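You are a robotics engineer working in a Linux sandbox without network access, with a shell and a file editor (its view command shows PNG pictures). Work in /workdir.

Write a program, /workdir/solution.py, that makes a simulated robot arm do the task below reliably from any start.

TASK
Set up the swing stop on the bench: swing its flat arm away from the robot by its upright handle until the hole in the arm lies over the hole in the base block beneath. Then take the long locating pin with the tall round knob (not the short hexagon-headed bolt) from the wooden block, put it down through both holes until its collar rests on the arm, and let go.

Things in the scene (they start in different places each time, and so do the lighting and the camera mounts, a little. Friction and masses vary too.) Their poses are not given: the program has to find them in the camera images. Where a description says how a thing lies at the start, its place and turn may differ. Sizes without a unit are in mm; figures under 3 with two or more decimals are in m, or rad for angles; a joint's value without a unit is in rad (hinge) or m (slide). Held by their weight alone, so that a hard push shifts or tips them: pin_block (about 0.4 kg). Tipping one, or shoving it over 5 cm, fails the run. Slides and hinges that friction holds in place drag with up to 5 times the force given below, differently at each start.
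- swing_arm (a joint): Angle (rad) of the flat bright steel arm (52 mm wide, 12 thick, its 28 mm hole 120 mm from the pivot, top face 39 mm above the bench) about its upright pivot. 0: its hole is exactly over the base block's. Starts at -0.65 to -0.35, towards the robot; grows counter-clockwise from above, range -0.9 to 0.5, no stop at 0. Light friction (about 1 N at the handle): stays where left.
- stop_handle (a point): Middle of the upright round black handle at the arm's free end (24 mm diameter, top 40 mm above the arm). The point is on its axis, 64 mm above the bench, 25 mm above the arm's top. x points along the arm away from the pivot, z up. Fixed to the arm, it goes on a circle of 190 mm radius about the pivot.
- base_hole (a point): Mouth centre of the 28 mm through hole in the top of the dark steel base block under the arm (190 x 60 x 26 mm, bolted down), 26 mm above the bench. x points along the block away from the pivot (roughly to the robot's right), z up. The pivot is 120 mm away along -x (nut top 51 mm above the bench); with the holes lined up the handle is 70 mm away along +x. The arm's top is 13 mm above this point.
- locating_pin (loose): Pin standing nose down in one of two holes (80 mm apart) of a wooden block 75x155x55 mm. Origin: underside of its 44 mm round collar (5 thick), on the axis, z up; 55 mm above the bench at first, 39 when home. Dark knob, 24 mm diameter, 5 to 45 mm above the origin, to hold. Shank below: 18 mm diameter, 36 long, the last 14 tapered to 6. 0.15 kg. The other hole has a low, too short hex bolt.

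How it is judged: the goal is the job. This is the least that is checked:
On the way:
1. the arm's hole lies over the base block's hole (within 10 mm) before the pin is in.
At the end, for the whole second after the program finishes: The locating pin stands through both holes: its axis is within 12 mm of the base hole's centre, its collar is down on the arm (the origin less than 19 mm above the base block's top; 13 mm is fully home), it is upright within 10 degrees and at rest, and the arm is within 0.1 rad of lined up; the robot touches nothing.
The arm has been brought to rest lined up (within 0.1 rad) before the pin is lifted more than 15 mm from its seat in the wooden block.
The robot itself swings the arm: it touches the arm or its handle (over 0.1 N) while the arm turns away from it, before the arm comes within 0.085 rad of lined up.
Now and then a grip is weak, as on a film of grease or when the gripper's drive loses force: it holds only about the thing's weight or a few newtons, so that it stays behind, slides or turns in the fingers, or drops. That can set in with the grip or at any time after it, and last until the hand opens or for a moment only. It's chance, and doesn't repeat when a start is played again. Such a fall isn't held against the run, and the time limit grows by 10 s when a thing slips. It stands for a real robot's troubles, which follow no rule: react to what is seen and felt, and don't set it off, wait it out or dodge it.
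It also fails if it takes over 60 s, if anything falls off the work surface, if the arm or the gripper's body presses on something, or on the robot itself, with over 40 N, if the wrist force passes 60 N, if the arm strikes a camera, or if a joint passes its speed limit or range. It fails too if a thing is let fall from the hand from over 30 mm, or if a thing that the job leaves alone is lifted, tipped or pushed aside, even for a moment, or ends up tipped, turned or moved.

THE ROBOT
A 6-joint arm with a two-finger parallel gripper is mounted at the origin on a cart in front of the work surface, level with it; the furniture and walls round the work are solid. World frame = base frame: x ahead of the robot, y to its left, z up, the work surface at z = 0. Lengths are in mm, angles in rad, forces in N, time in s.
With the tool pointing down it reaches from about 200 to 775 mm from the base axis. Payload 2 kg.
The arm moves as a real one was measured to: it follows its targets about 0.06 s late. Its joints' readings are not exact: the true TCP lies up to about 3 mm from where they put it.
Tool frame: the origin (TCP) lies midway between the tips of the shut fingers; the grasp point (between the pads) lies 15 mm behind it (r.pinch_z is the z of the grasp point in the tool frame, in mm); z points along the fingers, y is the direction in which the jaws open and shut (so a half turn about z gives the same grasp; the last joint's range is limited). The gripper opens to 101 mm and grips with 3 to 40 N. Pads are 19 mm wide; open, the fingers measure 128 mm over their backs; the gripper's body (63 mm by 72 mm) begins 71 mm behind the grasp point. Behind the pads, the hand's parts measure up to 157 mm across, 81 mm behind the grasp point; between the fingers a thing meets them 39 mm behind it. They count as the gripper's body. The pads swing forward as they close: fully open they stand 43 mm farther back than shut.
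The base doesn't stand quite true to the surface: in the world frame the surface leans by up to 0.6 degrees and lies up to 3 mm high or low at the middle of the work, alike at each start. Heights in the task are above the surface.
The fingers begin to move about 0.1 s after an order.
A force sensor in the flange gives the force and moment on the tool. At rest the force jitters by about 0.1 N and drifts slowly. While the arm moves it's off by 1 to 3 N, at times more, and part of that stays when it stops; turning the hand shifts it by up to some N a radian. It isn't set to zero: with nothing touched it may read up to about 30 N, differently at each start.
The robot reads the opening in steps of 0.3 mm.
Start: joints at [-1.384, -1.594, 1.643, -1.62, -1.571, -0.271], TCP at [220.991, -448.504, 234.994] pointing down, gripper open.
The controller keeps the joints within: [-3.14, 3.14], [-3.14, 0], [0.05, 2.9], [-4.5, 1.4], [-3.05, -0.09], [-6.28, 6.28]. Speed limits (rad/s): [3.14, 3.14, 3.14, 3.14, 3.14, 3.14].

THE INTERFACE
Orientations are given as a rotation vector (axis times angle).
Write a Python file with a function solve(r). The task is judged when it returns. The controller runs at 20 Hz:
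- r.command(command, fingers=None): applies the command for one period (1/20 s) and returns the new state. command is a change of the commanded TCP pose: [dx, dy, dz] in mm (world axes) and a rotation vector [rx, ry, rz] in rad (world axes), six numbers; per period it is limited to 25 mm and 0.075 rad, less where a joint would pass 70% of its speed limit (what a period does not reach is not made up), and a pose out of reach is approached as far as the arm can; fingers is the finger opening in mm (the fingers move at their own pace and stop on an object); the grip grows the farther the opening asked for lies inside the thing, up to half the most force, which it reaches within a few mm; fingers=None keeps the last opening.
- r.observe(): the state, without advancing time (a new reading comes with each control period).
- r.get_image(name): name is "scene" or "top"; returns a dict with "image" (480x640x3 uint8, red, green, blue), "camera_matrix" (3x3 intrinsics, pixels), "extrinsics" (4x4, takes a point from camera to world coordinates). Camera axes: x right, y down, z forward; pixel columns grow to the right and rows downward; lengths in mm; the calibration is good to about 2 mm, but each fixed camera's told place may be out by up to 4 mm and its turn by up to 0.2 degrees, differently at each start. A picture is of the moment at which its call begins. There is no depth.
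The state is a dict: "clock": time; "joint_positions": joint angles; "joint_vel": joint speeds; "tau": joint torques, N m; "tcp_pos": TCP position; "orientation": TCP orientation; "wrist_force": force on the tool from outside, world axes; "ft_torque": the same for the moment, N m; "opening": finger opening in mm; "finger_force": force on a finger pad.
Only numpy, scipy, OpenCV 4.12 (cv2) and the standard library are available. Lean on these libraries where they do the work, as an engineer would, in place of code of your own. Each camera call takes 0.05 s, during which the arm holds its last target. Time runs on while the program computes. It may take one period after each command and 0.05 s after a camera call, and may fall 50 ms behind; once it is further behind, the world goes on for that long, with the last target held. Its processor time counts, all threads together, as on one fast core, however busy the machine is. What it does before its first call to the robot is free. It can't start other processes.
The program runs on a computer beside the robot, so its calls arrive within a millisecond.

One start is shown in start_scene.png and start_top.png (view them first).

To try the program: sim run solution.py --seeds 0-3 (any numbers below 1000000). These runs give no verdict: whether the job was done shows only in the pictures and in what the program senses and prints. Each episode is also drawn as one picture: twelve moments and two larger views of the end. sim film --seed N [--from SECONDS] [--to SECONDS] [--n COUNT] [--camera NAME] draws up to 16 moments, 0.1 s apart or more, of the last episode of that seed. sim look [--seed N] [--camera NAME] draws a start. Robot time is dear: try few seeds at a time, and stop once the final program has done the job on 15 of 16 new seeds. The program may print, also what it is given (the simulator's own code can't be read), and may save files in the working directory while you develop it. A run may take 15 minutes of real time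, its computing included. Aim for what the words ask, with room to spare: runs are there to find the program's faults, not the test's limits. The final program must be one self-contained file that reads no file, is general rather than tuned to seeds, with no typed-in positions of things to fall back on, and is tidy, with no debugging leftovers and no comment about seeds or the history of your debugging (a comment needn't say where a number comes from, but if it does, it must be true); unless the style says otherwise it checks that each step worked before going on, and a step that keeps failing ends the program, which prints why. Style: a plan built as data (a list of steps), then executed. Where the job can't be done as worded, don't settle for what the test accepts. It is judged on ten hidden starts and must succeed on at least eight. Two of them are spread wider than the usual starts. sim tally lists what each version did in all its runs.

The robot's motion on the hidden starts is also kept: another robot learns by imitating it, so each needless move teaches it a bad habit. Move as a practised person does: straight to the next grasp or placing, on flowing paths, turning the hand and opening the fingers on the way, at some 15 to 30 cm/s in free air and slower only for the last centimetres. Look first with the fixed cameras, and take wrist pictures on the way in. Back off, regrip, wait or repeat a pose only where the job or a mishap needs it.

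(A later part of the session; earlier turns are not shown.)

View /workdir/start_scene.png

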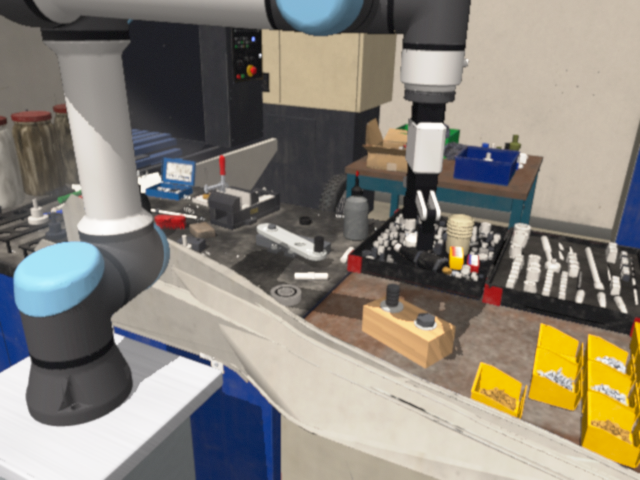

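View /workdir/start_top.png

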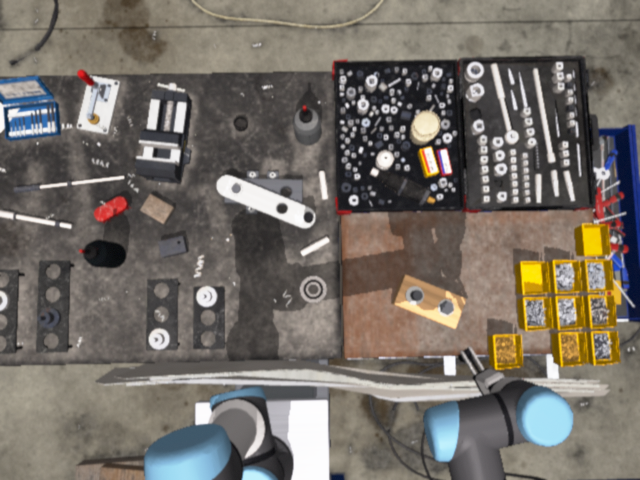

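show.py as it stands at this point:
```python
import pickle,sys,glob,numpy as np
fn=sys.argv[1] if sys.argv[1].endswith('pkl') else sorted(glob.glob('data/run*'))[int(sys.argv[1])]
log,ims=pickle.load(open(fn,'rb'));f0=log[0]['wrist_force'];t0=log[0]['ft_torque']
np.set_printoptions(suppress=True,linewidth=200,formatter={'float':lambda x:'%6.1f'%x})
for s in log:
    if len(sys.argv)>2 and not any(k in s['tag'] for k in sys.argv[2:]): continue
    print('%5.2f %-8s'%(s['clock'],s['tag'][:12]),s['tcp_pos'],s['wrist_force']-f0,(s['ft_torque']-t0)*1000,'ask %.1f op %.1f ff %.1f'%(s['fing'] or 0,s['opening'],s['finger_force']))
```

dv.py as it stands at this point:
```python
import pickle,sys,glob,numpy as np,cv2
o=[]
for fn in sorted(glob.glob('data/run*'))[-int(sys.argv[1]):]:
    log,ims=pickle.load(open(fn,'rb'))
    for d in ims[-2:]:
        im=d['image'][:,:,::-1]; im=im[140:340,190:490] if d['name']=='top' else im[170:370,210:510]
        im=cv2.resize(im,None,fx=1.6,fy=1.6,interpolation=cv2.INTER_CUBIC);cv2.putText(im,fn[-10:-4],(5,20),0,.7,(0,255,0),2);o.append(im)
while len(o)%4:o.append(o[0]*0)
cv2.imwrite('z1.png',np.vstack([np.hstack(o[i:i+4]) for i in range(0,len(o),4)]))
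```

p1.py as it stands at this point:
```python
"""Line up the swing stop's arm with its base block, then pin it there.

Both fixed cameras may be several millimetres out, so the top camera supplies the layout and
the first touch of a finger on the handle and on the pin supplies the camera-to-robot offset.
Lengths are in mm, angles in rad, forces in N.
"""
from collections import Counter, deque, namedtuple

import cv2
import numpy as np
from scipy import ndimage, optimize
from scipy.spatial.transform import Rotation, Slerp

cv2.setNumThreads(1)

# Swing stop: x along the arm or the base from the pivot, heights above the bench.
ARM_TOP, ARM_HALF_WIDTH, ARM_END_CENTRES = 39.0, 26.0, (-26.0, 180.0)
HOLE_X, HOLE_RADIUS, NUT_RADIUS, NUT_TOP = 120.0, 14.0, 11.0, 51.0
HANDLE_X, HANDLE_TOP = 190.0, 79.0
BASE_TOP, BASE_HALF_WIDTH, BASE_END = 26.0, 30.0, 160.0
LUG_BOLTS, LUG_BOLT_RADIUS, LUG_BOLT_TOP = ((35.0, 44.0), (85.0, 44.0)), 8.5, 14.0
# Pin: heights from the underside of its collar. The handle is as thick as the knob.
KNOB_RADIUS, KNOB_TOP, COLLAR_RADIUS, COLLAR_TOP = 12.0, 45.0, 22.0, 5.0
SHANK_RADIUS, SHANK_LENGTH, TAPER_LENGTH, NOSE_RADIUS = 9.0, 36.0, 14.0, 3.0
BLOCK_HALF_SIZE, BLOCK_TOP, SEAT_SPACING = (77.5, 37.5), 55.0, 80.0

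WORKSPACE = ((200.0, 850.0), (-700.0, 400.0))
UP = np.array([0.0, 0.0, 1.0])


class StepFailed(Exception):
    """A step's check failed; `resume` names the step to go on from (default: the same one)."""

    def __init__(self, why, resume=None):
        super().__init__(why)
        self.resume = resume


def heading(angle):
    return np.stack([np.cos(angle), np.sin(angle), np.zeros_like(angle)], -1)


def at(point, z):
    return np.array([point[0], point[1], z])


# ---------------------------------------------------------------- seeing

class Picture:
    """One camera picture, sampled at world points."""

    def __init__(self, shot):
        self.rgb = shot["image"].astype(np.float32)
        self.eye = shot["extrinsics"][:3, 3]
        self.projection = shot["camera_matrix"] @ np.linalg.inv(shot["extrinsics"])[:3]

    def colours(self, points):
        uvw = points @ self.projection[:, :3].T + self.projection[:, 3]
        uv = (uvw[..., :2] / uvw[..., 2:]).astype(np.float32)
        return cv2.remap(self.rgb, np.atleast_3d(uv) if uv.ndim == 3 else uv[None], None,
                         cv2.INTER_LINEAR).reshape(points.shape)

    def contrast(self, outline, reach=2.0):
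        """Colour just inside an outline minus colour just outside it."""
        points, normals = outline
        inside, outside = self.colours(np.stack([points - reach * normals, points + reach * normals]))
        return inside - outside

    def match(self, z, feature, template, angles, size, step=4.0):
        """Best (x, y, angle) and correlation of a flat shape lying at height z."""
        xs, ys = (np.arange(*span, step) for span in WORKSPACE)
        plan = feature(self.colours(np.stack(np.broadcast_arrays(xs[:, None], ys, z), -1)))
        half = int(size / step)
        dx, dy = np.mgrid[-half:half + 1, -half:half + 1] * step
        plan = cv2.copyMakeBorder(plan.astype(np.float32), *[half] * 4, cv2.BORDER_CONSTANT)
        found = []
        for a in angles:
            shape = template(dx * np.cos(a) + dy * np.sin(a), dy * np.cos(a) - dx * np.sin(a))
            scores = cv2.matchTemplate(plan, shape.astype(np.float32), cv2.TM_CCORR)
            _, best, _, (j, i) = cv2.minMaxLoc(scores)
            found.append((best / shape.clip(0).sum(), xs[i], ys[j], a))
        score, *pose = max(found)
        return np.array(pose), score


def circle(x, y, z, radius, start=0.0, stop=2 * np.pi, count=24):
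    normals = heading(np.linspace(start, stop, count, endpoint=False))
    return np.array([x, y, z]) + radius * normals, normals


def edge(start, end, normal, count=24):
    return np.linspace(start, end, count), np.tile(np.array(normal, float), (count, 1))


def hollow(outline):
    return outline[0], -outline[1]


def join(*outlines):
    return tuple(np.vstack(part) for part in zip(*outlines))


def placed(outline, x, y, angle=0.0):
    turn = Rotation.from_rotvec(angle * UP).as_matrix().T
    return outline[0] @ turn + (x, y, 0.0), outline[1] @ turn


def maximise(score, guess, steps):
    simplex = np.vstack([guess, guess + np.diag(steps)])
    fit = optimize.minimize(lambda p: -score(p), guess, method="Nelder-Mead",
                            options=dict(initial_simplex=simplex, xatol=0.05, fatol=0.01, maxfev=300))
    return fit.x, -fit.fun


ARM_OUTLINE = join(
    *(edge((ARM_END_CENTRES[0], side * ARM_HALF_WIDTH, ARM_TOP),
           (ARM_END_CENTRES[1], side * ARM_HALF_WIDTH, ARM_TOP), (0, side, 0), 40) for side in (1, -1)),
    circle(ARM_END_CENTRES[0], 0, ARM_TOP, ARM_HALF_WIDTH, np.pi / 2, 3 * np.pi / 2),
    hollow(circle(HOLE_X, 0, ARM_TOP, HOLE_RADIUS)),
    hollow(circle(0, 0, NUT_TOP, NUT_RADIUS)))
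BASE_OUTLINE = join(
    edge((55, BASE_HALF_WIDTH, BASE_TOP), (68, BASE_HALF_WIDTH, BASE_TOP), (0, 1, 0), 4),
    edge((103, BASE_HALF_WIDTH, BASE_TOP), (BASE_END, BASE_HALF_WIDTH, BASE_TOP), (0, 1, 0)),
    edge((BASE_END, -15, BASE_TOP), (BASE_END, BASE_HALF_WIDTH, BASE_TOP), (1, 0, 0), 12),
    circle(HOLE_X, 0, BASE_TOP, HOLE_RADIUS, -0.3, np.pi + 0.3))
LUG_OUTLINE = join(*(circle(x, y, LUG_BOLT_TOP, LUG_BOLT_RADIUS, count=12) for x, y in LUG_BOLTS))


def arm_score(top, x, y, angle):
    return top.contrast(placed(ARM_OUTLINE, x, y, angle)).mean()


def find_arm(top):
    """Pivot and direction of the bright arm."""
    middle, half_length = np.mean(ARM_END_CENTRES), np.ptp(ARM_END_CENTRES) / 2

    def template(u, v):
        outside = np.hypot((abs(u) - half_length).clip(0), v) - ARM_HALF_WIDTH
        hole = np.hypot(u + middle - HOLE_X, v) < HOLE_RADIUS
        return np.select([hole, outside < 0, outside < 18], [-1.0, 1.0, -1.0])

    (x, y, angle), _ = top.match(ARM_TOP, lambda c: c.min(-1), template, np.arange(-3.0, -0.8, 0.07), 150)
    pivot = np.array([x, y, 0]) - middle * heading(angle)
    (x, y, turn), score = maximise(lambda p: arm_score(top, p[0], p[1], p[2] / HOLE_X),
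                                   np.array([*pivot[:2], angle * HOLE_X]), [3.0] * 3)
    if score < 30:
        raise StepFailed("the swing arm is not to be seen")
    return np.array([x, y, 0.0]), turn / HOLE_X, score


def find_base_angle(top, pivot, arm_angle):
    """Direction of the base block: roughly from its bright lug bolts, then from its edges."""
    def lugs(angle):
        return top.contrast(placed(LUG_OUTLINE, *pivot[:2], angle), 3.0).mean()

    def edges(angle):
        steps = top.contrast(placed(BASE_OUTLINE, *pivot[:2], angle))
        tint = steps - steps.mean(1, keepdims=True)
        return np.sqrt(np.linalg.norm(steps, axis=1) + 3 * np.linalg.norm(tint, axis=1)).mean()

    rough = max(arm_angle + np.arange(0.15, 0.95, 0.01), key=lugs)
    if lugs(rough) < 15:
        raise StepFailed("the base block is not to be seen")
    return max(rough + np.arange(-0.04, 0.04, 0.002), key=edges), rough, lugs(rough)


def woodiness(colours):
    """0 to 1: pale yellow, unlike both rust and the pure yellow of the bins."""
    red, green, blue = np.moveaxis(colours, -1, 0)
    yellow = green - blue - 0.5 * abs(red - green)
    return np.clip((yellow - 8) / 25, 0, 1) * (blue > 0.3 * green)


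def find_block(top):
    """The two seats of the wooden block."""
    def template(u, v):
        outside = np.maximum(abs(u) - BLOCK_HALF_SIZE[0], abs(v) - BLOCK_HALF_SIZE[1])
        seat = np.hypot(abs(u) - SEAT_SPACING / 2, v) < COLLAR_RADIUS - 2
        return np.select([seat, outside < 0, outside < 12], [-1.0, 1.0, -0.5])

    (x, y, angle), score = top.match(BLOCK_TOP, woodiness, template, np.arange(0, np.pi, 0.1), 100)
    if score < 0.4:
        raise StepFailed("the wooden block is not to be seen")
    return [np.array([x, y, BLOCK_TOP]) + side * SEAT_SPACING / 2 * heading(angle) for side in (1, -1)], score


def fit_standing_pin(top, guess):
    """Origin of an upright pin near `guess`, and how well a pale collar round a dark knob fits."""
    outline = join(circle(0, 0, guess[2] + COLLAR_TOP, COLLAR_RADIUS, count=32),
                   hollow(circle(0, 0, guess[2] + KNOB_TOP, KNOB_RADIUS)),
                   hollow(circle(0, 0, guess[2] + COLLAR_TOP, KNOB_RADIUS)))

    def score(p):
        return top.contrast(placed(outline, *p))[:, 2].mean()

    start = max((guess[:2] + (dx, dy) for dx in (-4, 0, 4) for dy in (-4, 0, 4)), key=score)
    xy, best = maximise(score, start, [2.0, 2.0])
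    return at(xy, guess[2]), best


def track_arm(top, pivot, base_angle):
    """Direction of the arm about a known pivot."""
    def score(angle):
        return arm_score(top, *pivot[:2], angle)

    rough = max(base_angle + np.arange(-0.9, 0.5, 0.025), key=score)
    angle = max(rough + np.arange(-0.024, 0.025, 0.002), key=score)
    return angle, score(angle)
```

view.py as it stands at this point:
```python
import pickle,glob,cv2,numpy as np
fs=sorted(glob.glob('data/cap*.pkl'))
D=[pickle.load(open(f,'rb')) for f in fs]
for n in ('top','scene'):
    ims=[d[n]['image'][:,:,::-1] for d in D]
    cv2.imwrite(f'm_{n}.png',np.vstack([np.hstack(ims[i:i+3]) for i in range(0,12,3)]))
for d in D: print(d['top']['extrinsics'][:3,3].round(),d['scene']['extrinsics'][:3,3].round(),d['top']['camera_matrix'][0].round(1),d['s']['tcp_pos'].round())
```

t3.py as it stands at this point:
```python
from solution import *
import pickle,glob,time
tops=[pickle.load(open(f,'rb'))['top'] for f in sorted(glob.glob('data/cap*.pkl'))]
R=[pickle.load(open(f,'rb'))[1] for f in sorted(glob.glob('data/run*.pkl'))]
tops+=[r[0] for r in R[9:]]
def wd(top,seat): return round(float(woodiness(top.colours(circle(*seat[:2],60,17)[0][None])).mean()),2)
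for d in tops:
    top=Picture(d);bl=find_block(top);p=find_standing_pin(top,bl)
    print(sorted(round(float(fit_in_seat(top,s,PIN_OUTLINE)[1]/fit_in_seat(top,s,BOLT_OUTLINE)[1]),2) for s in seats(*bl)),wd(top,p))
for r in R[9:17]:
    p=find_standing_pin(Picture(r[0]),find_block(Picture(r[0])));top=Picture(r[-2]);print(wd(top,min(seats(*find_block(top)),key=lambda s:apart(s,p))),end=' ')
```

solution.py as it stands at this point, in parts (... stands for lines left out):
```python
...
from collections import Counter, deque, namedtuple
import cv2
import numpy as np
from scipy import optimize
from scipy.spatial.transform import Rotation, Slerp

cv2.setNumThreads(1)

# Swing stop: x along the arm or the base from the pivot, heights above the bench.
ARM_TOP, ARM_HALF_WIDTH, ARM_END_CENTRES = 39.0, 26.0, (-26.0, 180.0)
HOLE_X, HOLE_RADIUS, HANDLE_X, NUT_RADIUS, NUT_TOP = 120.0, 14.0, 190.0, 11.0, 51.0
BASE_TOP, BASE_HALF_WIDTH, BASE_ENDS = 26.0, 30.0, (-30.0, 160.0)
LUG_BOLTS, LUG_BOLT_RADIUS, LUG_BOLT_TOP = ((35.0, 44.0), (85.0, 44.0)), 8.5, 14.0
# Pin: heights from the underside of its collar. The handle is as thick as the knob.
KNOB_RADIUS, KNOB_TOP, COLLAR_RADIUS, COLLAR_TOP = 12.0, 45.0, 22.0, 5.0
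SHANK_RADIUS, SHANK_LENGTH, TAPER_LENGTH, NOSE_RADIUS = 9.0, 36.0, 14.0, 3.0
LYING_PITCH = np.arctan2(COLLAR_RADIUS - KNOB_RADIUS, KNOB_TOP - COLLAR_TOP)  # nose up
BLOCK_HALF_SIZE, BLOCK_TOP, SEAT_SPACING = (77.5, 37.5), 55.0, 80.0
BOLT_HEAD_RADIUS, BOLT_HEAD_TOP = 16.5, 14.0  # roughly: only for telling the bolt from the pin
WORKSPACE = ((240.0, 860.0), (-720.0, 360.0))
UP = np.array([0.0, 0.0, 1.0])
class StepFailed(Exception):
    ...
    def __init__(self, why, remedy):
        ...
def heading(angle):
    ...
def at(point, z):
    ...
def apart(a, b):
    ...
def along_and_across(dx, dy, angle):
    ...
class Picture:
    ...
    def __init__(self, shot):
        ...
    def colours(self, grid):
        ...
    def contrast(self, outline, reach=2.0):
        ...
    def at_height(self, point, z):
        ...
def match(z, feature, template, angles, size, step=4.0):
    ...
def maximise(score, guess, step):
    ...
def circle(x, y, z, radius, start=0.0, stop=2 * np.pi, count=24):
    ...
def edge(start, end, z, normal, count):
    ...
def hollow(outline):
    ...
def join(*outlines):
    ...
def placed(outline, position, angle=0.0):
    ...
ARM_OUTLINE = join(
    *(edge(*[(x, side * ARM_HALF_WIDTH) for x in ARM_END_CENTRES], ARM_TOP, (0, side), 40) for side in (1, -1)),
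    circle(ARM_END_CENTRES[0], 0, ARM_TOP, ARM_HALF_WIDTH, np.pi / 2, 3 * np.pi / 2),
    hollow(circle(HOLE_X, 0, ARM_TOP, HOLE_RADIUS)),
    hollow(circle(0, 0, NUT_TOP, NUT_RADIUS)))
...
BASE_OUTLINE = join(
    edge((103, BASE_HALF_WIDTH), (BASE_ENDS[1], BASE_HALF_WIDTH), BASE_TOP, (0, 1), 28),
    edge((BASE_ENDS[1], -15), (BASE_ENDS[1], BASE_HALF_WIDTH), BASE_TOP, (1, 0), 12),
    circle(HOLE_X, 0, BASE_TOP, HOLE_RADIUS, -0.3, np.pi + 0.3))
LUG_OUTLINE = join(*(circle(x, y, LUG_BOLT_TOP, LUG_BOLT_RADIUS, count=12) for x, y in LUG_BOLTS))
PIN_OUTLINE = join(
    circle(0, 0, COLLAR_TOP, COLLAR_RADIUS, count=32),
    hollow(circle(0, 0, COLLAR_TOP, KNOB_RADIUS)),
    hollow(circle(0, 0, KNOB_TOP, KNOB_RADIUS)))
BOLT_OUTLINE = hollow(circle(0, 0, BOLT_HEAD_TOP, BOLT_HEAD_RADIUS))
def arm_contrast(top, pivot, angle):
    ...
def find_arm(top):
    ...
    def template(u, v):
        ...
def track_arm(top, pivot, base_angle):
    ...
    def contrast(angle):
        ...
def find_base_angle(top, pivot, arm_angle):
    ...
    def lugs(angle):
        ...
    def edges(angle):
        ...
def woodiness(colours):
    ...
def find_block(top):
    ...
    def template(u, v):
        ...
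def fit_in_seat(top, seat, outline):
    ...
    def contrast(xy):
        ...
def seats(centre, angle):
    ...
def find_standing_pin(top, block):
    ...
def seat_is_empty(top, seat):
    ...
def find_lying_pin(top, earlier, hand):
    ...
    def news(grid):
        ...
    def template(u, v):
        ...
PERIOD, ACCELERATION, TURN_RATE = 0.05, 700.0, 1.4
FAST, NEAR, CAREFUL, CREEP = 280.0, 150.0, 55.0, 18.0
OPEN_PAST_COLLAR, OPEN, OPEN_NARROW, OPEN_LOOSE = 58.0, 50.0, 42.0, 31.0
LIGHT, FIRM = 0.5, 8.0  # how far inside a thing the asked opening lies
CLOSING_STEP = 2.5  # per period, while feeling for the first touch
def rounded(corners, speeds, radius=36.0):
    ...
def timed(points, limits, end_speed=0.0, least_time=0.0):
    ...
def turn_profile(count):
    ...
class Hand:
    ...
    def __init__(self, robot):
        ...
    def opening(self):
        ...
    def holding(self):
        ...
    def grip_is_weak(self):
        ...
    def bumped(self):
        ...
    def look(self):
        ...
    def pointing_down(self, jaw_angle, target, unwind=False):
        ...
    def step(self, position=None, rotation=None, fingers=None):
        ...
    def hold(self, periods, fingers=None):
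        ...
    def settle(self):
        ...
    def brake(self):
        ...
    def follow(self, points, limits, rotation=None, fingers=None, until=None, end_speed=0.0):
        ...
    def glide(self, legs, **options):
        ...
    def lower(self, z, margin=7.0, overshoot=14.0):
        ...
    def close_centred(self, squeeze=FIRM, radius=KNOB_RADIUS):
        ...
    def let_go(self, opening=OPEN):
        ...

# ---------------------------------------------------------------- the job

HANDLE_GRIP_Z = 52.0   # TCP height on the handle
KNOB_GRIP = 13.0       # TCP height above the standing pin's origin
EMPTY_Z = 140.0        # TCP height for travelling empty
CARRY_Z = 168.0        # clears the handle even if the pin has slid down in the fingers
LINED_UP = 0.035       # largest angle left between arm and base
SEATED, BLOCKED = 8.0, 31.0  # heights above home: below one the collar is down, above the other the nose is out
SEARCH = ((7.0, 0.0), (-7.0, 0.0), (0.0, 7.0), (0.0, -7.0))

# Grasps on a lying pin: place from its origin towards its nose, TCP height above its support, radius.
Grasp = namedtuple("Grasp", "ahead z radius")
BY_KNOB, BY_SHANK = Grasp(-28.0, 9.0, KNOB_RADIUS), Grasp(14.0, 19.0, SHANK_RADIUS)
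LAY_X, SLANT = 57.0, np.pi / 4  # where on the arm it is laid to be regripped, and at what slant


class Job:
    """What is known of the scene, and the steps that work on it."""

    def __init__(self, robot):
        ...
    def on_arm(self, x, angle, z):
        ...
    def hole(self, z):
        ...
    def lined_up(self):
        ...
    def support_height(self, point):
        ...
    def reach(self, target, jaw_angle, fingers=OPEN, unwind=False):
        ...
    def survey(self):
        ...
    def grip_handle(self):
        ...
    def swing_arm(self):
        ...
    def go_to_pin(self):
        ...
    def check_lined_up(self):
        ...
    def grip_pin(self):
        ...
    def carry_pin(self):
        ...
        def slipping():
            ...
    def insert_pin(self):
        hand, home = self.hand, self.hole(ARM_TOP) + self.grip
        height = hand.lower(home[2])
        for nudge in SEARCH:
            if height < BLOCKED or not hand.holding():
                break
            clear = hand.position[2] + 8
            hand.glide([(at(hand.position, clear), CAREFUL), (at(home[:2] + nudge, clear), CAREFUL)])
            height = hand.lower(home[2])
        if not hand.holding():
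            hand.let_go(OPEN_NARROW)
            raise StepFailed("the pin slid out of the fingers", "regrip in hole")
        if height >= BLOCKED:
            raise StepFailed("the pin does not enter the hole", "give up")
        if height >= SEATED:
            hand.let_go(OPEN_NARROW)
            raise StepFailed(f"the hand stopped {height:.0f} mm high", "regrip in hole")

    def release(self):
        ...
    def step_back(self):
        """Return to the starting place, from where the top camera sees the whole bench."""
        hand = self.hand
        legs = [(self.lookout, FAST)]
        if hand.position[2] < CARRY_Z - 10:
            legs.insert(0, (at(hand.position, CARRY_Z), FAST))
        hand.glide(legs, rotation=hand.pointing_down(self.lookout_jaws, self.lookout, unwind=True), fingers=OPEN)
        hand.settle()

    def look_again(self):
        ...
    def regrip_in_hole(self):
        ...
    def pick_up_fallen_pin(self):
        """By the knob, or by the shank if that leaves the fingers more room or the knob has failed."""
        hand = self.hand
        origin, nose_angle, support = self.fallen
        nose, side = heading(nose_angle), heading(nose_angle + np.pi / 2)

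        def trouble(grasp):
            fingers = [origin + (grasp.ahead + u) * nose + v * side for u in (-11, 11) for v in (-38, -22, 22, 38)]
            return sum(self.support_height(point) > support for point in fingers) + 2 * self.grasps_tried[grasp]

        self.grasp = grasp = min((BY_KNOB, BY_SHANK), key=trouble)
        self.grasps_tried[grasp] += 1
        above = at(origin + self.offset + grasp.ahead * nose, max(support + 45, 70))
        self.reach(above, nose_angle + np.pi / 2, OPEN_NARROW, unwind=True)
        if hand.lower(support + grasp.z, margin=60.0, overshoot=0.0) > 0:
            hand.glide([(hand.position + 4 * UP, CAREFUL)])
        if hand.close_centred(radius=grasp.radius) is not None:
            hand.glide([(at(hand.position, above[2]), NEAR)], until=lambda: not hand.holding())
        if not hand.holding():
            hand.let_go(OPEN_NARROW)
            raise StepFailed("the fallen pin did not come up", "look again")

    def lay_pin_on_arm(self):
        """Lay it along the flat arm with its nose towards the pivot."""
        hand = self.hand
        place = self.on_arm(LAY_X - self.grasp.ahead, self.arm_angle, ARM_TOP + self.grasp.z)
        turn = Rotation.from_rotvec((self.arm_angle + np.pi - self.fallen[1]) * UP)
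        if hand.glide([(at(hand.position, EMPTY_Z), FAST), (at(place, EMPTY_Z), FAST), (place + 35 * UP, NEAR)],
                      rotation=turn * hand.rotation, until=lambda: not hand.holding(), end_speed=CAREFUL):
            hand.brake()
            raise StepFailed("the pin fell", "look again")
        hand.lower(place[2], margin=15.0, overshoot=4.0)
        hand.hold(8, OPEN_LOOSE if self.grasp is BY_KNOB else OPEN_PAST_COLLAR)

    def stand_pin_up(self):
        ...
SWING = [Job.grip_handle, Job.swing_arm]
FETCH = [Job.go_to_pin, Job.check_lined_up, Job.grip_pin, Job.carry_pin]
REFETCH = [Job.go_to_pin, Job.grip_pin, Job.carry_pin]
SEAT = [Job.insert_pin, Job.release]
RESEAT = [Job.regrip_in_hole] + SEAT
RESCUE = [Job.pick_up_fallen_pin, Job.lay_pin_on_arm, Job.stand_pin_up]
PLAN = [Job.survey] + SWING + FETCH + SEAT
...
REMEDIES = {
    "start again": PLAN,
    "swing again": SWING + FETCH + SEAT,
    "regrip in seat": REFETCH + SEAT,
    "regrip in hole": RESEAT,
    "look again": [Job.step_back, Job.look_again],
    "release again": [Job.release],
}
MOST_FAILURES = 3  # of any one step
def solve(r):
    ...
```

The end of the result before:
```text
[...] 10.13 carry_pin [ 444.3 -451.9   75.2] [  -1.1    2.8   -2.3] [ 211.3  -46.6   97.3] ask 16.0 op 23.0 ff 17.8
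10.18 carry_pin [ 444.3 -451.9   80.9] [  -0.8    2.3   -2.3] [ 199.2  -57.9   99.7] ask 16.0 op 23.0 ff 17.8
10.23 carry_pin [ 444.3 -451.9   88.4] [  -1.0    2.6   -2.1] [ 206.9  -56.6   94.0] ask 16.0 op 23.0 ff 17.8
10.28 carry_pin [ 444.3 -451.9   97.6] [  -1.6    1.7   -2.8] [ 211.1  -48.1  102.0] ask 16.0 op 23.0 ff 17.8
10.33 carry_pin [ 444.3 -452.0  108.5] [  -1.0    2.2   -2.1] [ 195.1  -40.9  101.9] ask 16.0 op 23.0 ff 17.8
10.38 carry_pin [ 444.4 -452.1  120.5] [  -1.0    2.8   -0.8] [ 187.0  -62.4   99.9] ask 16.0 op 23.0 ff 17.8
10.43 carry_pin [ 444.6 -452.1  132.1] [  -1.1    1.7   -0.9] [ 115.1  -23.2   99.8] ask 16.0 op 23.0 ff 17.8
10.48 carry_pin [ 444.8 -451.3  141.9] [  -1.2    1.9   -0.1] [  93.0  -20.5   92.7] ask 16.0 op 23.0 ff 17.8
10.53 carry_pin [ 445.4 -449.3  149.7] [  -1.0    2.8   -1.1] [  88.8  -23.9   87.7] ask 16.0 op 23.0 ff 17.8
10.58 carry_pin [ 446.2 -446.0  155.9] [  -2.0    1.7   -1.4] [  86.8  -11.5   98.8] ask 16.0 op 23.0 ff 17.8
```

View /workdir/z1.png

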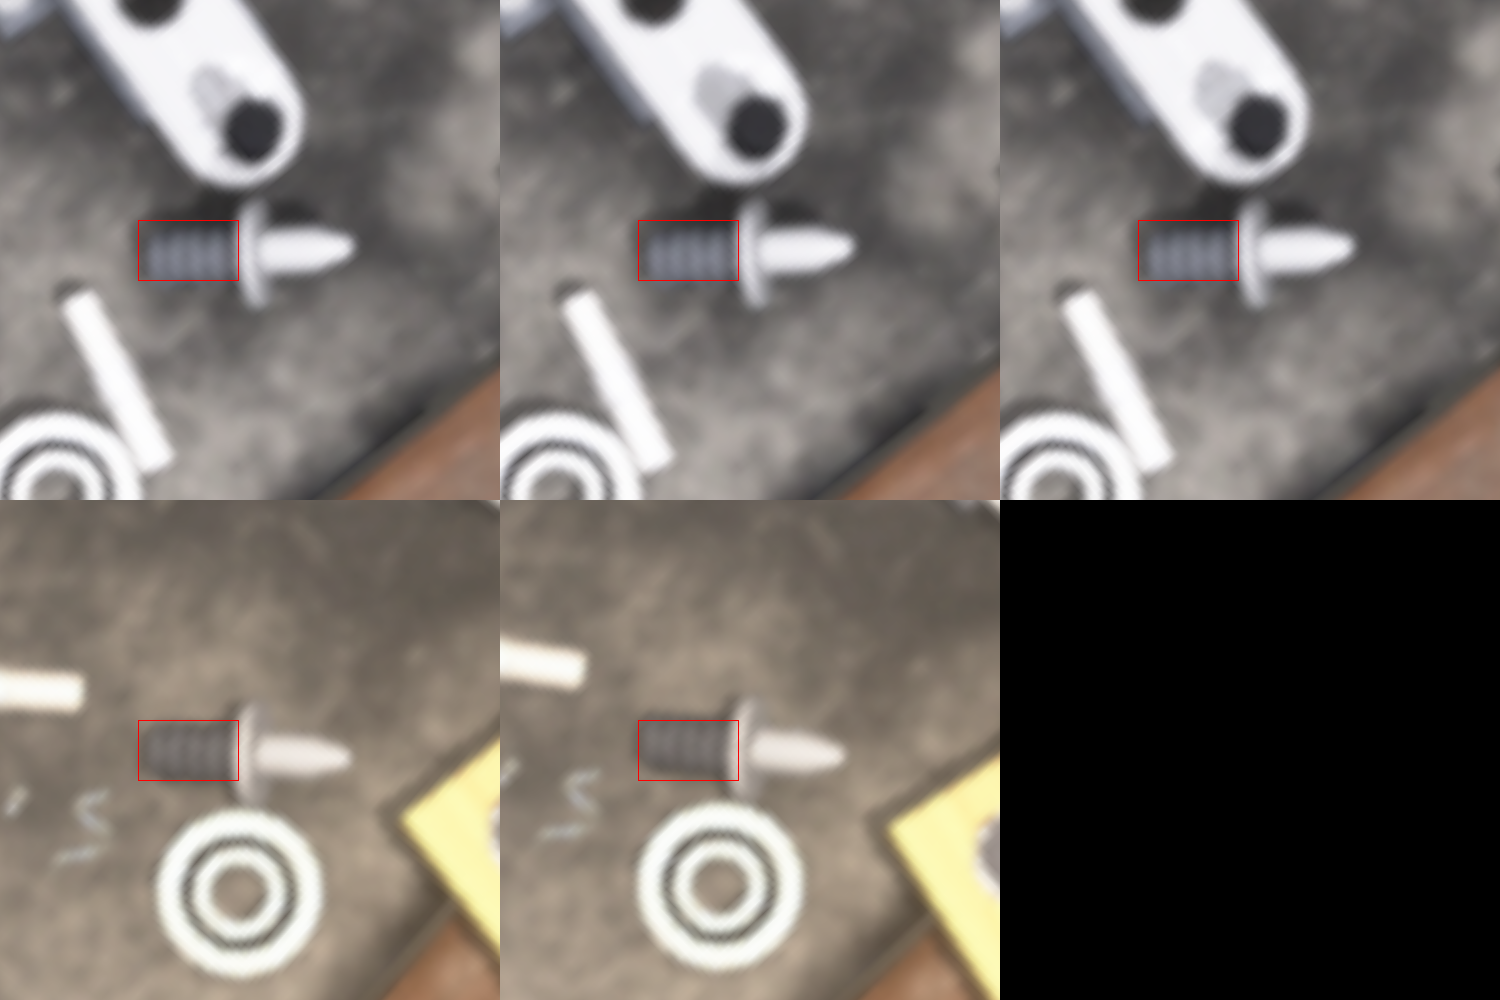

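```bash
cd /workdir; python3 - <<'E'
s=open('solution.py').read()
def rep(a,b,n=1):
    global s
    assert s.count(a)==n,(a,s.count(a))
    s=s.replace(a,b)
rep('''BY_KNOB, BY_SHANK = Grasp(-28.0, 9.0, KNOB_RADIUS), Grasp(14.0, 19.0, SHANK_RADIUS)
''','''BY_KNOB = Grasp(-28.0, 9.0, KNOB_RADIUS)
BY_KNOB_END = Grasp(-38.0, 7.0, KNOB_RADIUS)
BY_SHANK = Grasp(15.0, 19.0, SHANK_RADIUS)
''')
rep('''"""By the knob, or by the shank if that leaves the fingers more room or the knob has failed."""''','''"""By the grasp that leaves the fingers most room and has failed least."""''')
rep('''            fingers = [origin + (grasp.ahead + u) * nose + v * side for u in (-11, 11) for v in (-38, -22, 22, 38)]
''','''            fingers = [origin + (grasp.ahead + u) * nose + v * side for u in (-12, 12) for v in (-36, -22, 22, 36)]
''')
rep("min((BY_KNOB, BY_SHANK), key=trouble)","min((BY_KNOB, BY_SHANK, BY_KNOB_END), key=trouble)")
rep('''        above = at(origin + self.offset + grasp.ahead * nose, max(support + 45, 70))
        self.reach(above, nose_angle + np.pi / 2, OPEN_NARROW, unwind=True)
        if hand.lower(support + grasp.z, margin=60.0, overshoot=0.0) > 0:
            hand.glide([(hand.position + 4 * UP, CAREFUL)])
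''','''        place = origin + self.offset + grasp.ahead * nose
        by_handle = apart(place, self.on_arm(HANDLE_X, self.arm_angle, 0.0)) < 70
        above = at(place, max(support + 45, HANDLE_TOP + 8 if by_handle else CLUTTER_TOP))
        self.reach(above, nose_angle + np.pi / 2, 2 * grasp.radius + 12, unwind=True)
        if hand.lower(support + grasp.z, margin=above[2], overshoot=0.0) > 0:
            hand.glide([(hand.position + 2.5 * UP, CAREFUL)])
''')
rep('''            hand.let_go(OPEN_NARROW)
            raise StepFailed("the fallen pin did not come up"''','''            raise StepFailed("the fallen pin did not come up"''')
rep("OPEN_LOOSE if self.grasp is BY_KNOB else OPEN_PAST_COLLAR","OPEN_PAST_COLLAR if self.grasp is BY_SHANK else OPEN_LOOSE")
rep('''HOLE_X, HOLE_RADIUS, HANDLE_X, NUT_RADIUS, NUT_TOP = 120.0, 14.0, 190.0, 11.0, 51.0
''','''HOLE_X, HOLE_RADIUS, NUT_RADIUS, NUT_TOP = 120.0, 14.0, 11.0, 51.0
HANDLE_X, HANDLE_TOP = 190.0, 79.0
''')
rep('''LINED_UP = 0.035 ''','''CLUTTER_TOP = 70.0     # over the open bench the fingers feel their way down from here
LINED_UP = 0.035 ''')
rep('''        legs = [(self.lookout, FAST)]
        if hand.position[2] < CARRY_Z - 10:
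            legs.insert(0, (at(hand.position, CARRY_Z), FAST))
''','''        legs = [(self.lookout, FAST)]
        if hand.position[2] < CLUTTER_TOP - 25:  # clear of the clutter before turning or opening wider
            hand.glide([(at(hand.position, CLUTTER_TOP), NEAR)])
        if hand.position[2] < CARRY_Z - 10:
            legs.insert(0, (at(hand.position, CARRY_Z), FAST))
''')
open('solution.py','w').write(s)
E
cat > inj_slide.py <<'E'
_n=[0]
def _inject(s,job,fingers):
    if s.tag=='carry_pin' and apart(job.hand.position,job.seat)>60:
        _n[0]+=1
        if _n[0]==1: print('INJECT slide'); return 24.4
        if _n[0]==2: return 16.
    return fingers
E
cat > inj_off.py <<'E'
_gp=Job.carry_pin
_done=[]
def carry_pin(self):
    if not _done: self.offset+=_OFF; _done.append(1); print('INJECT',_OFF)
    return _gp(self)
for _l in (PLAN,):
    _l[_l.index(_gp)]=carry_pin
E
(cat solution.py wrap.py inj_slide.py; echo "_LIMIT=25") > dev1.py
(cat solution.py wrap.py inj_off.py; echo "_LIMIT=25; _OFF=np.array([5.,6.5,0])") > dev2.py
(cat solution.py wrap.py inj_off.py; echo "_LIMIT=30; _OFF=np.array([-3.,14,0])") > dev3.py
(cat solution.py wrap.py inj_drop.py; echo "_frac=0.3954734760967473; _LIMIT=45") > dev4.py
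sim run dev1.py --seeds 36| grep -v '^      '; python3 show.py -1 insert regrip | awk 'NR%3==0'; sim run dev2.py --seeds 37| grep -v '^      ';python3 show.py -1 insert; sim run dev3.py --seeds 38| grep -v '^      ';python3 show.py -1 insert | awk 'NR%3==0'; sim run dev4.py --seeds 33| grep -v '^      '; python3 dv.py 4
```

View /workdir/z1.png

```text
seed 36: ran (15.28 s, 0.08 s of it while the program computed)
  peaks (forces smoothed over 0.04 s; joint_speed as a share of its limit): {'wrist_N': 29.86, 'joint_speed': 0.29}
  printed:
    INJECT slide
    insert_pin: the hand stopped 8 mm high
    Done: the pin is home.
    data/run_1799224507025.pkl
seed 36 drawn, picture: /workdir/pics/film_38_36.png
1 run
10.83 insert_pin [ 601.2   44.2  107.4] [   2.4    2.8   -0.8] [ 176.1 -157.0   -8.1] ask 16.0 op 23.0 ff 17.8
10.98 insert_pin [ 601.2   44.2   99.3] [   2.1    2.1   -1.1] [ 169.1 -147.3  -12.3] ask 16.0 op 23.0 ff 17.8
11.13 insert_pin [ 601.2   44.2   91.0] [   1.8    2.4   -1.3] [ 172.1 -141.5  -18.4] ask 16.0 op 23.0 ff 17.8
11.28 insert_pin [ 601.2   44.2   82.8] [   2.3    2.5   -0.4] [ 173.6 -143.3  -11.0] ask 16.0 op 23.0 ff 17.8
11.43 insert_pin [ 601.2   44.2   74.6] [   1.6    2.3   -0.9] [ 177.0 -143.1  -12.8] ask 16.0 op 23.0 ff 17.8
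11.58 insert_pin [ 601.2   44.2   66.3] [   3.0    2.6   -1.3] [ 182.5 -157.8   -4.7] ask 16.0 op 23.0 ff 17.8
11.73 insert_pin [ 602.7   44.0   62.5] [  -1.9    3.8   32.4] [ 643.9 1312.2   77.0] ask 16.0 op 23.0 ff 20.5
11.88 insert_pin [ 601.8   44.1   61.4] [   2.1    3.3    0.0] [ 167.5  -56.9  -13.9] ask 42.0 op 28.2 ff 0.0
12.03 regrip_in_ho [ 601.3   44.1   60.1] [   2.5    2.8    0.3] [ 174.1 -158.5  -14.9] ask 42.0 op 41.8 ff 0.0
12.18 regrip_in_ho [ 601.3   44.1   57.5] [   2.4    2.9   -0.0] [ 173.5 -145.9  -17.1] ask 42.0 op 42.1 ff 0.0
12.33 regrip_in_ho [ 601.3   44.1   54.9] [   1.5    2.2   -0.3] [ 167.2 -135.8   -0.3] ask 39.6 op 42.1 ff 0.0
12.48 regrip_in_ho [ 601.3   44.1   54.7] [   1.7    2.5   -0.0] [ 179.0 -147.6   -6.1] ask 32.1 op 37.3 ff 0.0
12.63 regrip_in_ho [ 601.3   44.1   54.8] [   1.8    2.6    0.1] [ 173.7 -140.5   -7.9] ask 24.6 op 29.7 ff 0.0
12.78 regrip_in_ho [ 601.4   44.1   55.0] [   1.6    2.6    1.8] [ 180.7  -58.5   -6.5] ask 17.1 op 23.3 ff 17.5
12.93 regrip_in_ho [ 601.4   43.9   54.9] [   2.0    3.1    1.7] [ 388.3 -143.2   -9.9] ask 16.0 op 23.3 ff 17.5
seed 37: ran (12.93 s, 0.08 s of it while the program computed)
  peaks (forces smoothed over 0.04 s; joint_speed as a share of its limit): {'wrist_N': 21.27, 'joint_speed': 0.32}
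  printed:
    INJECT [5.  6.5 0. ]
    Done: the pin is home.
    data/run_1799224532101.pkl
seed 37 drawn, picture: /workdir/pics/film_39_37.png
1 run
 9.53 insert_pin [ 561.4  -27.2  113.0] [   5.6    2.8   -2.6] [-117.6    0.2  194.8] ask 16.0 op 23.0 ff 17.5
 9.58 insert_pin [ 561.5  -27.2  110.1] [   5.2    2.5   -1.9] [-101.2  -18.4  205.9] ask 16.0 op 23.3 ff 14.5
 9.63 insert_pin [ 561.6  -27.3  107.4] [   5.3    2.1   -2.1] [-102.4  -11.2  199.9] ask 16.0 op 23.3 ff 12.8
 9.68 insert_pin [ 561.6  -27.3  104.7] [   5.5    2.6   -2.2] [-101.5  -11.9  206.2] ask 16.0 op 23.0 ff 21.0
 9.73 insert_pin [ 561.7  -27.3  102.0] [   4.9    2.3   -2.0] [ -96.6  -11.2  198.7] ask 16.0 op 23.0 ff 21.0
 9.78 insert_pin [ 561.7  -27.3   99.3] [   5.1    2.3   -1.8] [ -86.5   -3.5  188.1] ask 16.0 op 23.0 ff 21.0
 9.83 insert_pin [ 561.7  -27.3   96.5] [   4.9    1.7   -2.4] [ -97.1   -3.6  203.1] ask 16.0 op 23.0 ff 21.0
 9.88 insert_pin [ 561.7  -27.3   93.8] [   5.3    2.5   -2.3] [-102.1   -4.9  206.8] ask 16.0 op 23.0 ff 21.0
 9.93 insert_pin [ 561.7  -27.3   91.0] [   6.3    2.1   -2.3] [-116.3   -5.2  189.3] ask 16.0 op 23.0 ff 21.0
 9.98 insert_pin [ 561.7  -27.3   88.3] [   5.2    2.3   -2.5] [-102.7  -14.9  188.7] ask 16.0 op 23.0 ff 21.0
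10.03 insert_pin [ 561.6  -27.5   85.6] [   3.2   -0.6    0.9] [-1000.8  692.3  194.2] ask 16.0 op 23.0 ff 21.3
10.08 insert_pin [ 561.6  -27.7   82.9] [   4.5   -0.3    0.5] [-1211.4  408.8  195.4] ask 16.0 op 23.0 ff 21.4
10.13 insert_pin [ 561.6  -28.0   80.2] [   4.2   -1.1    0.5] [-1471.6  447.0  195.0] ask 16.0 op 23.0 ff 21.4
10.18 insert_pin [ 561.6  -27.9   77.4] [   5.0   -1.2   -1.3] [-1251.9  265.7  202.3] ask 16.0 op 23.0 ff 21.2
10.23 insert_pin [ 561.5  -28.0   74.6] [   4.5   -0.1   -1.3] [-1113.5  402.0  192.4] ask 16.0 op 23.0 ff 21.2
10.28 insert_pin [ 561.4  -28.1   71.8] [   2.0   -0.1    1.7] [-1161.3 1320.9  207.5] ask 16.0 op 23.0 ff 21.5
10.33 insert_pin [ 561.3  -28.4   69.1] [   0.1   -2.6    3.2] [-1966.7 1845.3  211.1] ask 16.0 op 23.0 ff 21.7
10.38 insert_pin [ 561.1  -28.7   66.9] [   0.6   -3.9    1.6] [-2335.5 1790.3  227.9] ask 16.0 op 23.0 ff 21.7
10.43 insert_pin [ 560.6  -29.0   65.6] [   1.3   -2.2   -0.1] [-1779.4 1547.7  217.1] ask 16.0 op 23.0 ff 21.4
10.48 insert_pin [ 560.4  -29.3   63.7] [   2.1   -1.4   -1.1] [-1522.8 1413.8  213.1] ask 16.0 op 23.0 ff 21.3
10.53 insert_pin [ 560.1  -29.6   61.7] [   2.5   -0.7   -1.3] [-1189.5 1154.8  197.5] ask 16.0 op 23.0 ff 21.2
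10.58 insert_pin [ 560.0  -29.7   60.1] [   2.9   -0.5   -1.7] [-974.2  966.7  201.9] ask 16.0 op 23.0 ff 21.2
10.63 insert_pin [ 559.9  -29.8   58.9] [   3.2    0.6   -1.8] [-831.3  843.9  209.7] ask 16.0 op 23.0 ff 21.2
10.68 insert_pin [ 559.8  -29.9   58.1] [  -3.0    0.9   14.2] [-548.8 2815.4  257.8] ask 16.0 op 23.0 ff 22.9
seed 38: ran (16.08 s, 0.08 s of it while the program computed)
  peaks (forces smoothed over 0.04 s; joint_speed as a share of its limit): {'wrist_N': 27.57, 'joint_speed': 0.28}
  printed:
    INJECT [-3. 14.  0.]
    Done: the pin is home.
    data/run_1799224560011.pkl
seed 38 drawn, picture: /workdir/pics/film_40_38.png
1 run
 9.98 insert_pin [ 596.6  -19.8  107.4] [   0.6    2.4   -0.9] [ 129.4 -189.9  521.3] ask 16.0 op 23.3 ff 17.9
10.13 insert_pin [ 596.6  -19.8   99.2] [   1.1    1.5   -1.3] [ 128.0 -192.5  512.9] ask 16.0 op 23.3 ff 17.9
10.28 insert_pin [ 596.7  -19.9   91.1] [  -0.4    2.7   24.0] [ 499.0  201.7  523.2] ask 16.0 op 23.3 ff 20.5
10.43 insert_pin [ 597.8  -20.0   91.1] [  -0.3    2.6    9.8] [ 446.7  123.4  521.1] ask 16.0 op 23.3 ff 19.2
10.58 insert_pin [ 598.2  -19.8   95.5] [   0.5    1.7   -1.1] [ 148.8  -58.0  528.8] ask 16.0 op 23.3 ff 18.0
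10.73 insert_pin [ 603.7  -19.9   95.8] [   1.2    1.1    0.1] [ 124.6 -257.3  511.6] ask 16.0 op 23.3 ff 18.1
10.88 insert_pin [ 605.1  -20.0   90.4] [  -0.9    3.8   31.2] [1067.4  527.1  532.1] ask 16.0 op 23.3 ff 21.6
11.03 insert_pin [ 604.1  -19.9   91.6] [   0.7    1.4   -2.5] [ 145.3  -49.8  529.1] ask 16.0 op 23.3 ff 18.2
11.18 insert_pin [ 600.4  -19.9   95.7] [   1.5    1.6   -0.9] [ 136.5 -240.2  521.9] ask 16.0 op 23.3 ff 18.2
11.33 insert_pin [ 592.8  -19.8   95.8] [   1.0    1.3   -1.5] [ 142.9 -148.3  506.3] ask 16.0 op 23.3 ff 18.2
11.48 insert_pin [ 589.8  -19.9   93.5] [   1.1    1.4   -1.0] [ 136.3 -164.8  515.7] ask 16.0 op 23.3 ff 18.2
11.63 insert_pin [ 591.2  -20.0   90.1] [  -0.7    3.5   25.4] [ 957.0  648.5  516.8] ask 16.0 op 23.3 ff 21.1
11.78 insert_pin [ 589.9  -19.5   93.2] [   0.3    1.5   -1.5] [  67.1  -69.7  513.2] ask 16.0 op 23.3 ff 18.3
11.93 insert_pin [ 594.3  -15.3   95.8] [   1.3    2.0   -1.4] [ 152.9 -178.4  515.3] ask 16.0 op 23.3 ff 18.3
12.08 insert_pin [ 596.8  -12.8   93.2] [   1.1    1.4   -0.8] [ 133.0 -193.5  509.3] ask 16.0 op 23.3 ff 18.3
12.23 insert_pin [ 598.4  -12.9   90.0] [  -0.4    3.7   26.0] [1016.3  419.1  521.2] ask 16.0 op 23.3 ff 21.3
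12.38 insert_pin [ 596.6  -13.2   92.7] [   0.8    2.6   -1.9] [ 239.6 -126.3  528.6] ask 16.0 op 23.3 ff 18.4
12.53 insert_pin [ 596.7  -18.7   95.5] [   0.9    1.3   -1.7] [ 143.1 -159.3  517.1] ask 16.0 op 23.3 ff 18.5
12.68 insert_pin [ 596.6  -25.8   95.3] [   1.2    1.3   -1.8] [  23.5 -171.5  535.6] ask 16.0 op 23.3 ff 18.5
12.83 insert_pin [ 596.7  -26.9   90.1] [   0.4    1.9    6.6] [ 199.7  -87.3  536.1] ask 16.0 op 23.3 ff 19.5
12.98 insert_pin [ 597.6  -28.0   85.2] [   3.5   -4.0    3.2] [-1998.4 -1519.5  543.7] ask 16.0 op 23.3 ff 18.9
13.13 insert_pin [ 598.2  -29.8   79.7] [   4.2   -5.3    3.1] [-2434.2 -1364.7  541.7] ask 16.0 op 23.3 ff 19.0
13.28 insert_pin [ 598.9  -31.3   76.4] [   3.7   -4.4    2.0] [-1917.3 -1085.1  538.0] ask 16.0 op 23.3 ff 18.6
13.43 insert_pin [ 599.0  -32.0   68.4] [   3.2   -1.4   -0.9] [-935.1 -866.7  533.8] ask 16.0 op 23.3 ff 18.5
13.58 insert_pin [ 599.1  -32.2   61.3] [   1.9   -1.0   -0.7] [-845.7 -799.8  528.1] ask 16.0 op 23.3 ff 18.5
13.73 insert_pin [ 599.2  -32.2   57.8] [   2.8   -0.8   -0.6] [-729.0 -738.9  512.5] ask 16.0 op 23.3 ff 18.5
seed 33: ran (43.96 s, 0.91 s of it while the program computed)
  peaks (forces smoothed over 0.04 s; joint_speed as a share of its limit): {'wrist_N': 23.63, 'joint_speed': 0.66}
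  printed:
    INJECT drop 0.3954734760967473
    carry_pin: the pin fell
    pick_up_fallen_pin: the fallen pin did not come up
    insert_pin: the hand stopped 10 mm high
    Done: the pin is home.
    data/run_1799224614732.pkl
seed 33 drawn, picture: /workdir/pics/film_41_33.png
1 run
```

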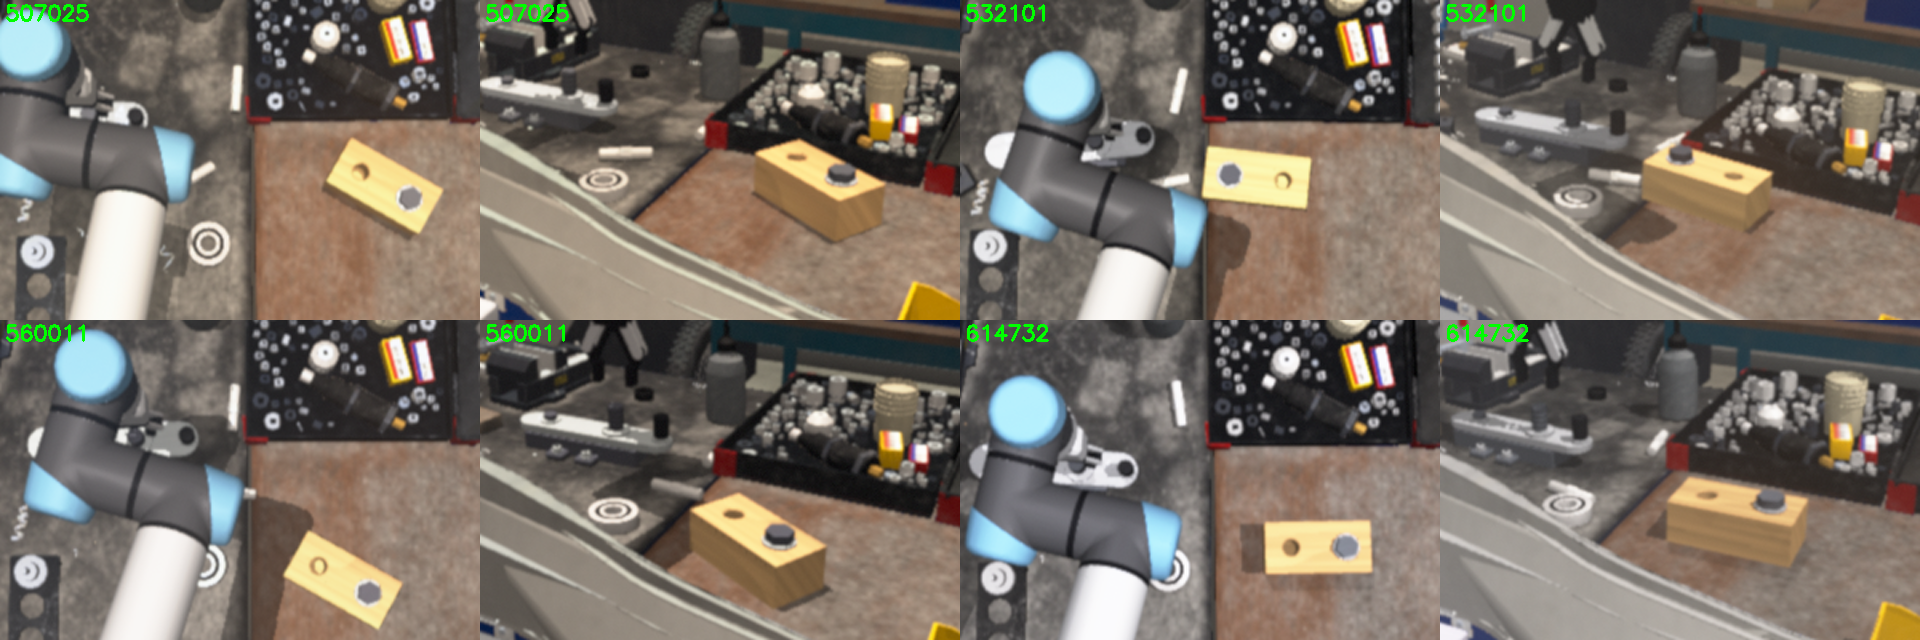

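```bash
cd /workdir; sed -i 's/SEATED, BLOCKED = 8.0, 31.0/SEATED, BLOCKED = 11.0, 31.0/' solution.py; cat > t4.py <<'E'
from solution import *
import pickle,glob
tops=[pickle.load(open(f,'rb'))['top'] for f in sorted(glob.glob('data/cap*.pkl'))]
tops+=[pickle.load(open(f,'rb'))[1][0] for f in sorted(glob.glob('data/run*.pkl'))[9:]]
def see(d):
    t=Picture(d);p,a=find_arm(t);b=find_base_angle(t,p,a);bl=find_block(t);return p,a,b,find_standing_pin(t,bl)
rng=np.random.default_rng(1);E=[];bad=0
for i,d in enumerate(tops):
    ref=see(d)
    for k in range(8):
        m=np.ones((480,640),np.float32)
        for c in (ref[0]+100*heading(ref[1]),ref[3]):
            q=Picture(d).projection@np.r_[c,1];q=q[:2]/q[2]+rng.normal(0,22,2)
            cv2.fillConvexPoly(m,cv2.boxPoints((tuple(q),(300,rng.uniform(15,60)),rng.uniform(0,180))).astype(np.int32),rng.uniform(.5,.8))
        g=rng.uniform(.75,1.2);cast=rng.uniform(.93,1.07,3)
        im=np.clip(d['image']*cv2.GaussianBlur(m,(0,0),.8)[...,None]*g*cast+rng.normal(0,2,(480,640,3)),0,255).astype(np.uint8)
        try: r=see(dict(d,image=im))
        except StepFailed as e: print(i,k,e,round(g,2),cast.round(2));bad+=1;continue
        e=[apart(r[0],ref[0]),abs(r[1]-ref[1])*190,abs(r[2]-ref[2])*120,apart(r[3],ref[3])];E.append(e)
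        if max(e)>4: print(i,k,np.round(e,1),round(g,2),cast.round(2));bad+=1
print(len(tops)*8,bad,np.percentile(E,[50,95,100],axis=0).round(1))
E
python3 t4.py
```

```text
2 4 the wooden block is not to be seen 0.86 [0.95 0.94 1.06]
3 0 the swing arm is not to be seen 0.93 [1.07 1.05 0.96]
3 3 the swing arm is not to be seen 0.85 [1.06 0.94 1.03]
4 7 the wooden block is not to be seen 0.76 [1.01 0.95 1.05]
9 0 [ 0.2  0.1  0.4 81.3] 1.14 [0.94 0.99 0.99]
14 4 the wooden block is not to be seen 0.78 [1.03 0.93 1.06]
16 4 the swing arm is not to be seen 1.0 [0.94 0.99 0.95]
18 1 the swing arm is not to be seen 0.83 [0.96 1.07 1.02]
18 2 the wooden block is not to be seen 0.89 [0.99 0.95 1.05]
18 3 the swing arm is not to be seen 1.04 [1.03 0.94 0.99]
18 6 the swing arm is not to be seen 0.79 [0.96 0.95 1.01]
21 3 the swing arm is not to be seen 0.82 [1.03 0.96 0.94]
21 6 [8.079e+02 1.833e+02 1.095e+02 3.000e-01] 0.88 [0.98 1.04 1.  ]
22 0 the swing arm is not to be seen 1.08 [1.   0.99 1.05]
22 7 the swing arm is not to be seen 0.94 [1.06 1.04 0.94]
23 7 the swing arm is not to be seen 0.78 [1.04 1.01 1.05]
24 0 the swing arm is not to be seen 1.09 [0.94 0.99 1.  ]
24 3 the wooden block is not to be seen 0.82 [0.97 0.95 1.06]
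29 0 the swing arm is not to be seen 1.18 [1.04 0.95 1.03]
30 0 the wooden block is not to be seen 1.19 [1.04 0.94 1.07]
30 2 the swing arm is not to be seen 0.95 [0.93 1.01 1.02]
30 7 the swing arm is not to be seen 0.93 [1.01 1.   1.01]
248 22 [[1.000e-01 2.000e-01 2.000e-01 1.000e-01]
 [4.000e-01 6.000e-01 7.000e-01 5.000e-01]
 [8.079e+02 1.833e+02 1.095e+02 8.130e+01]]
```

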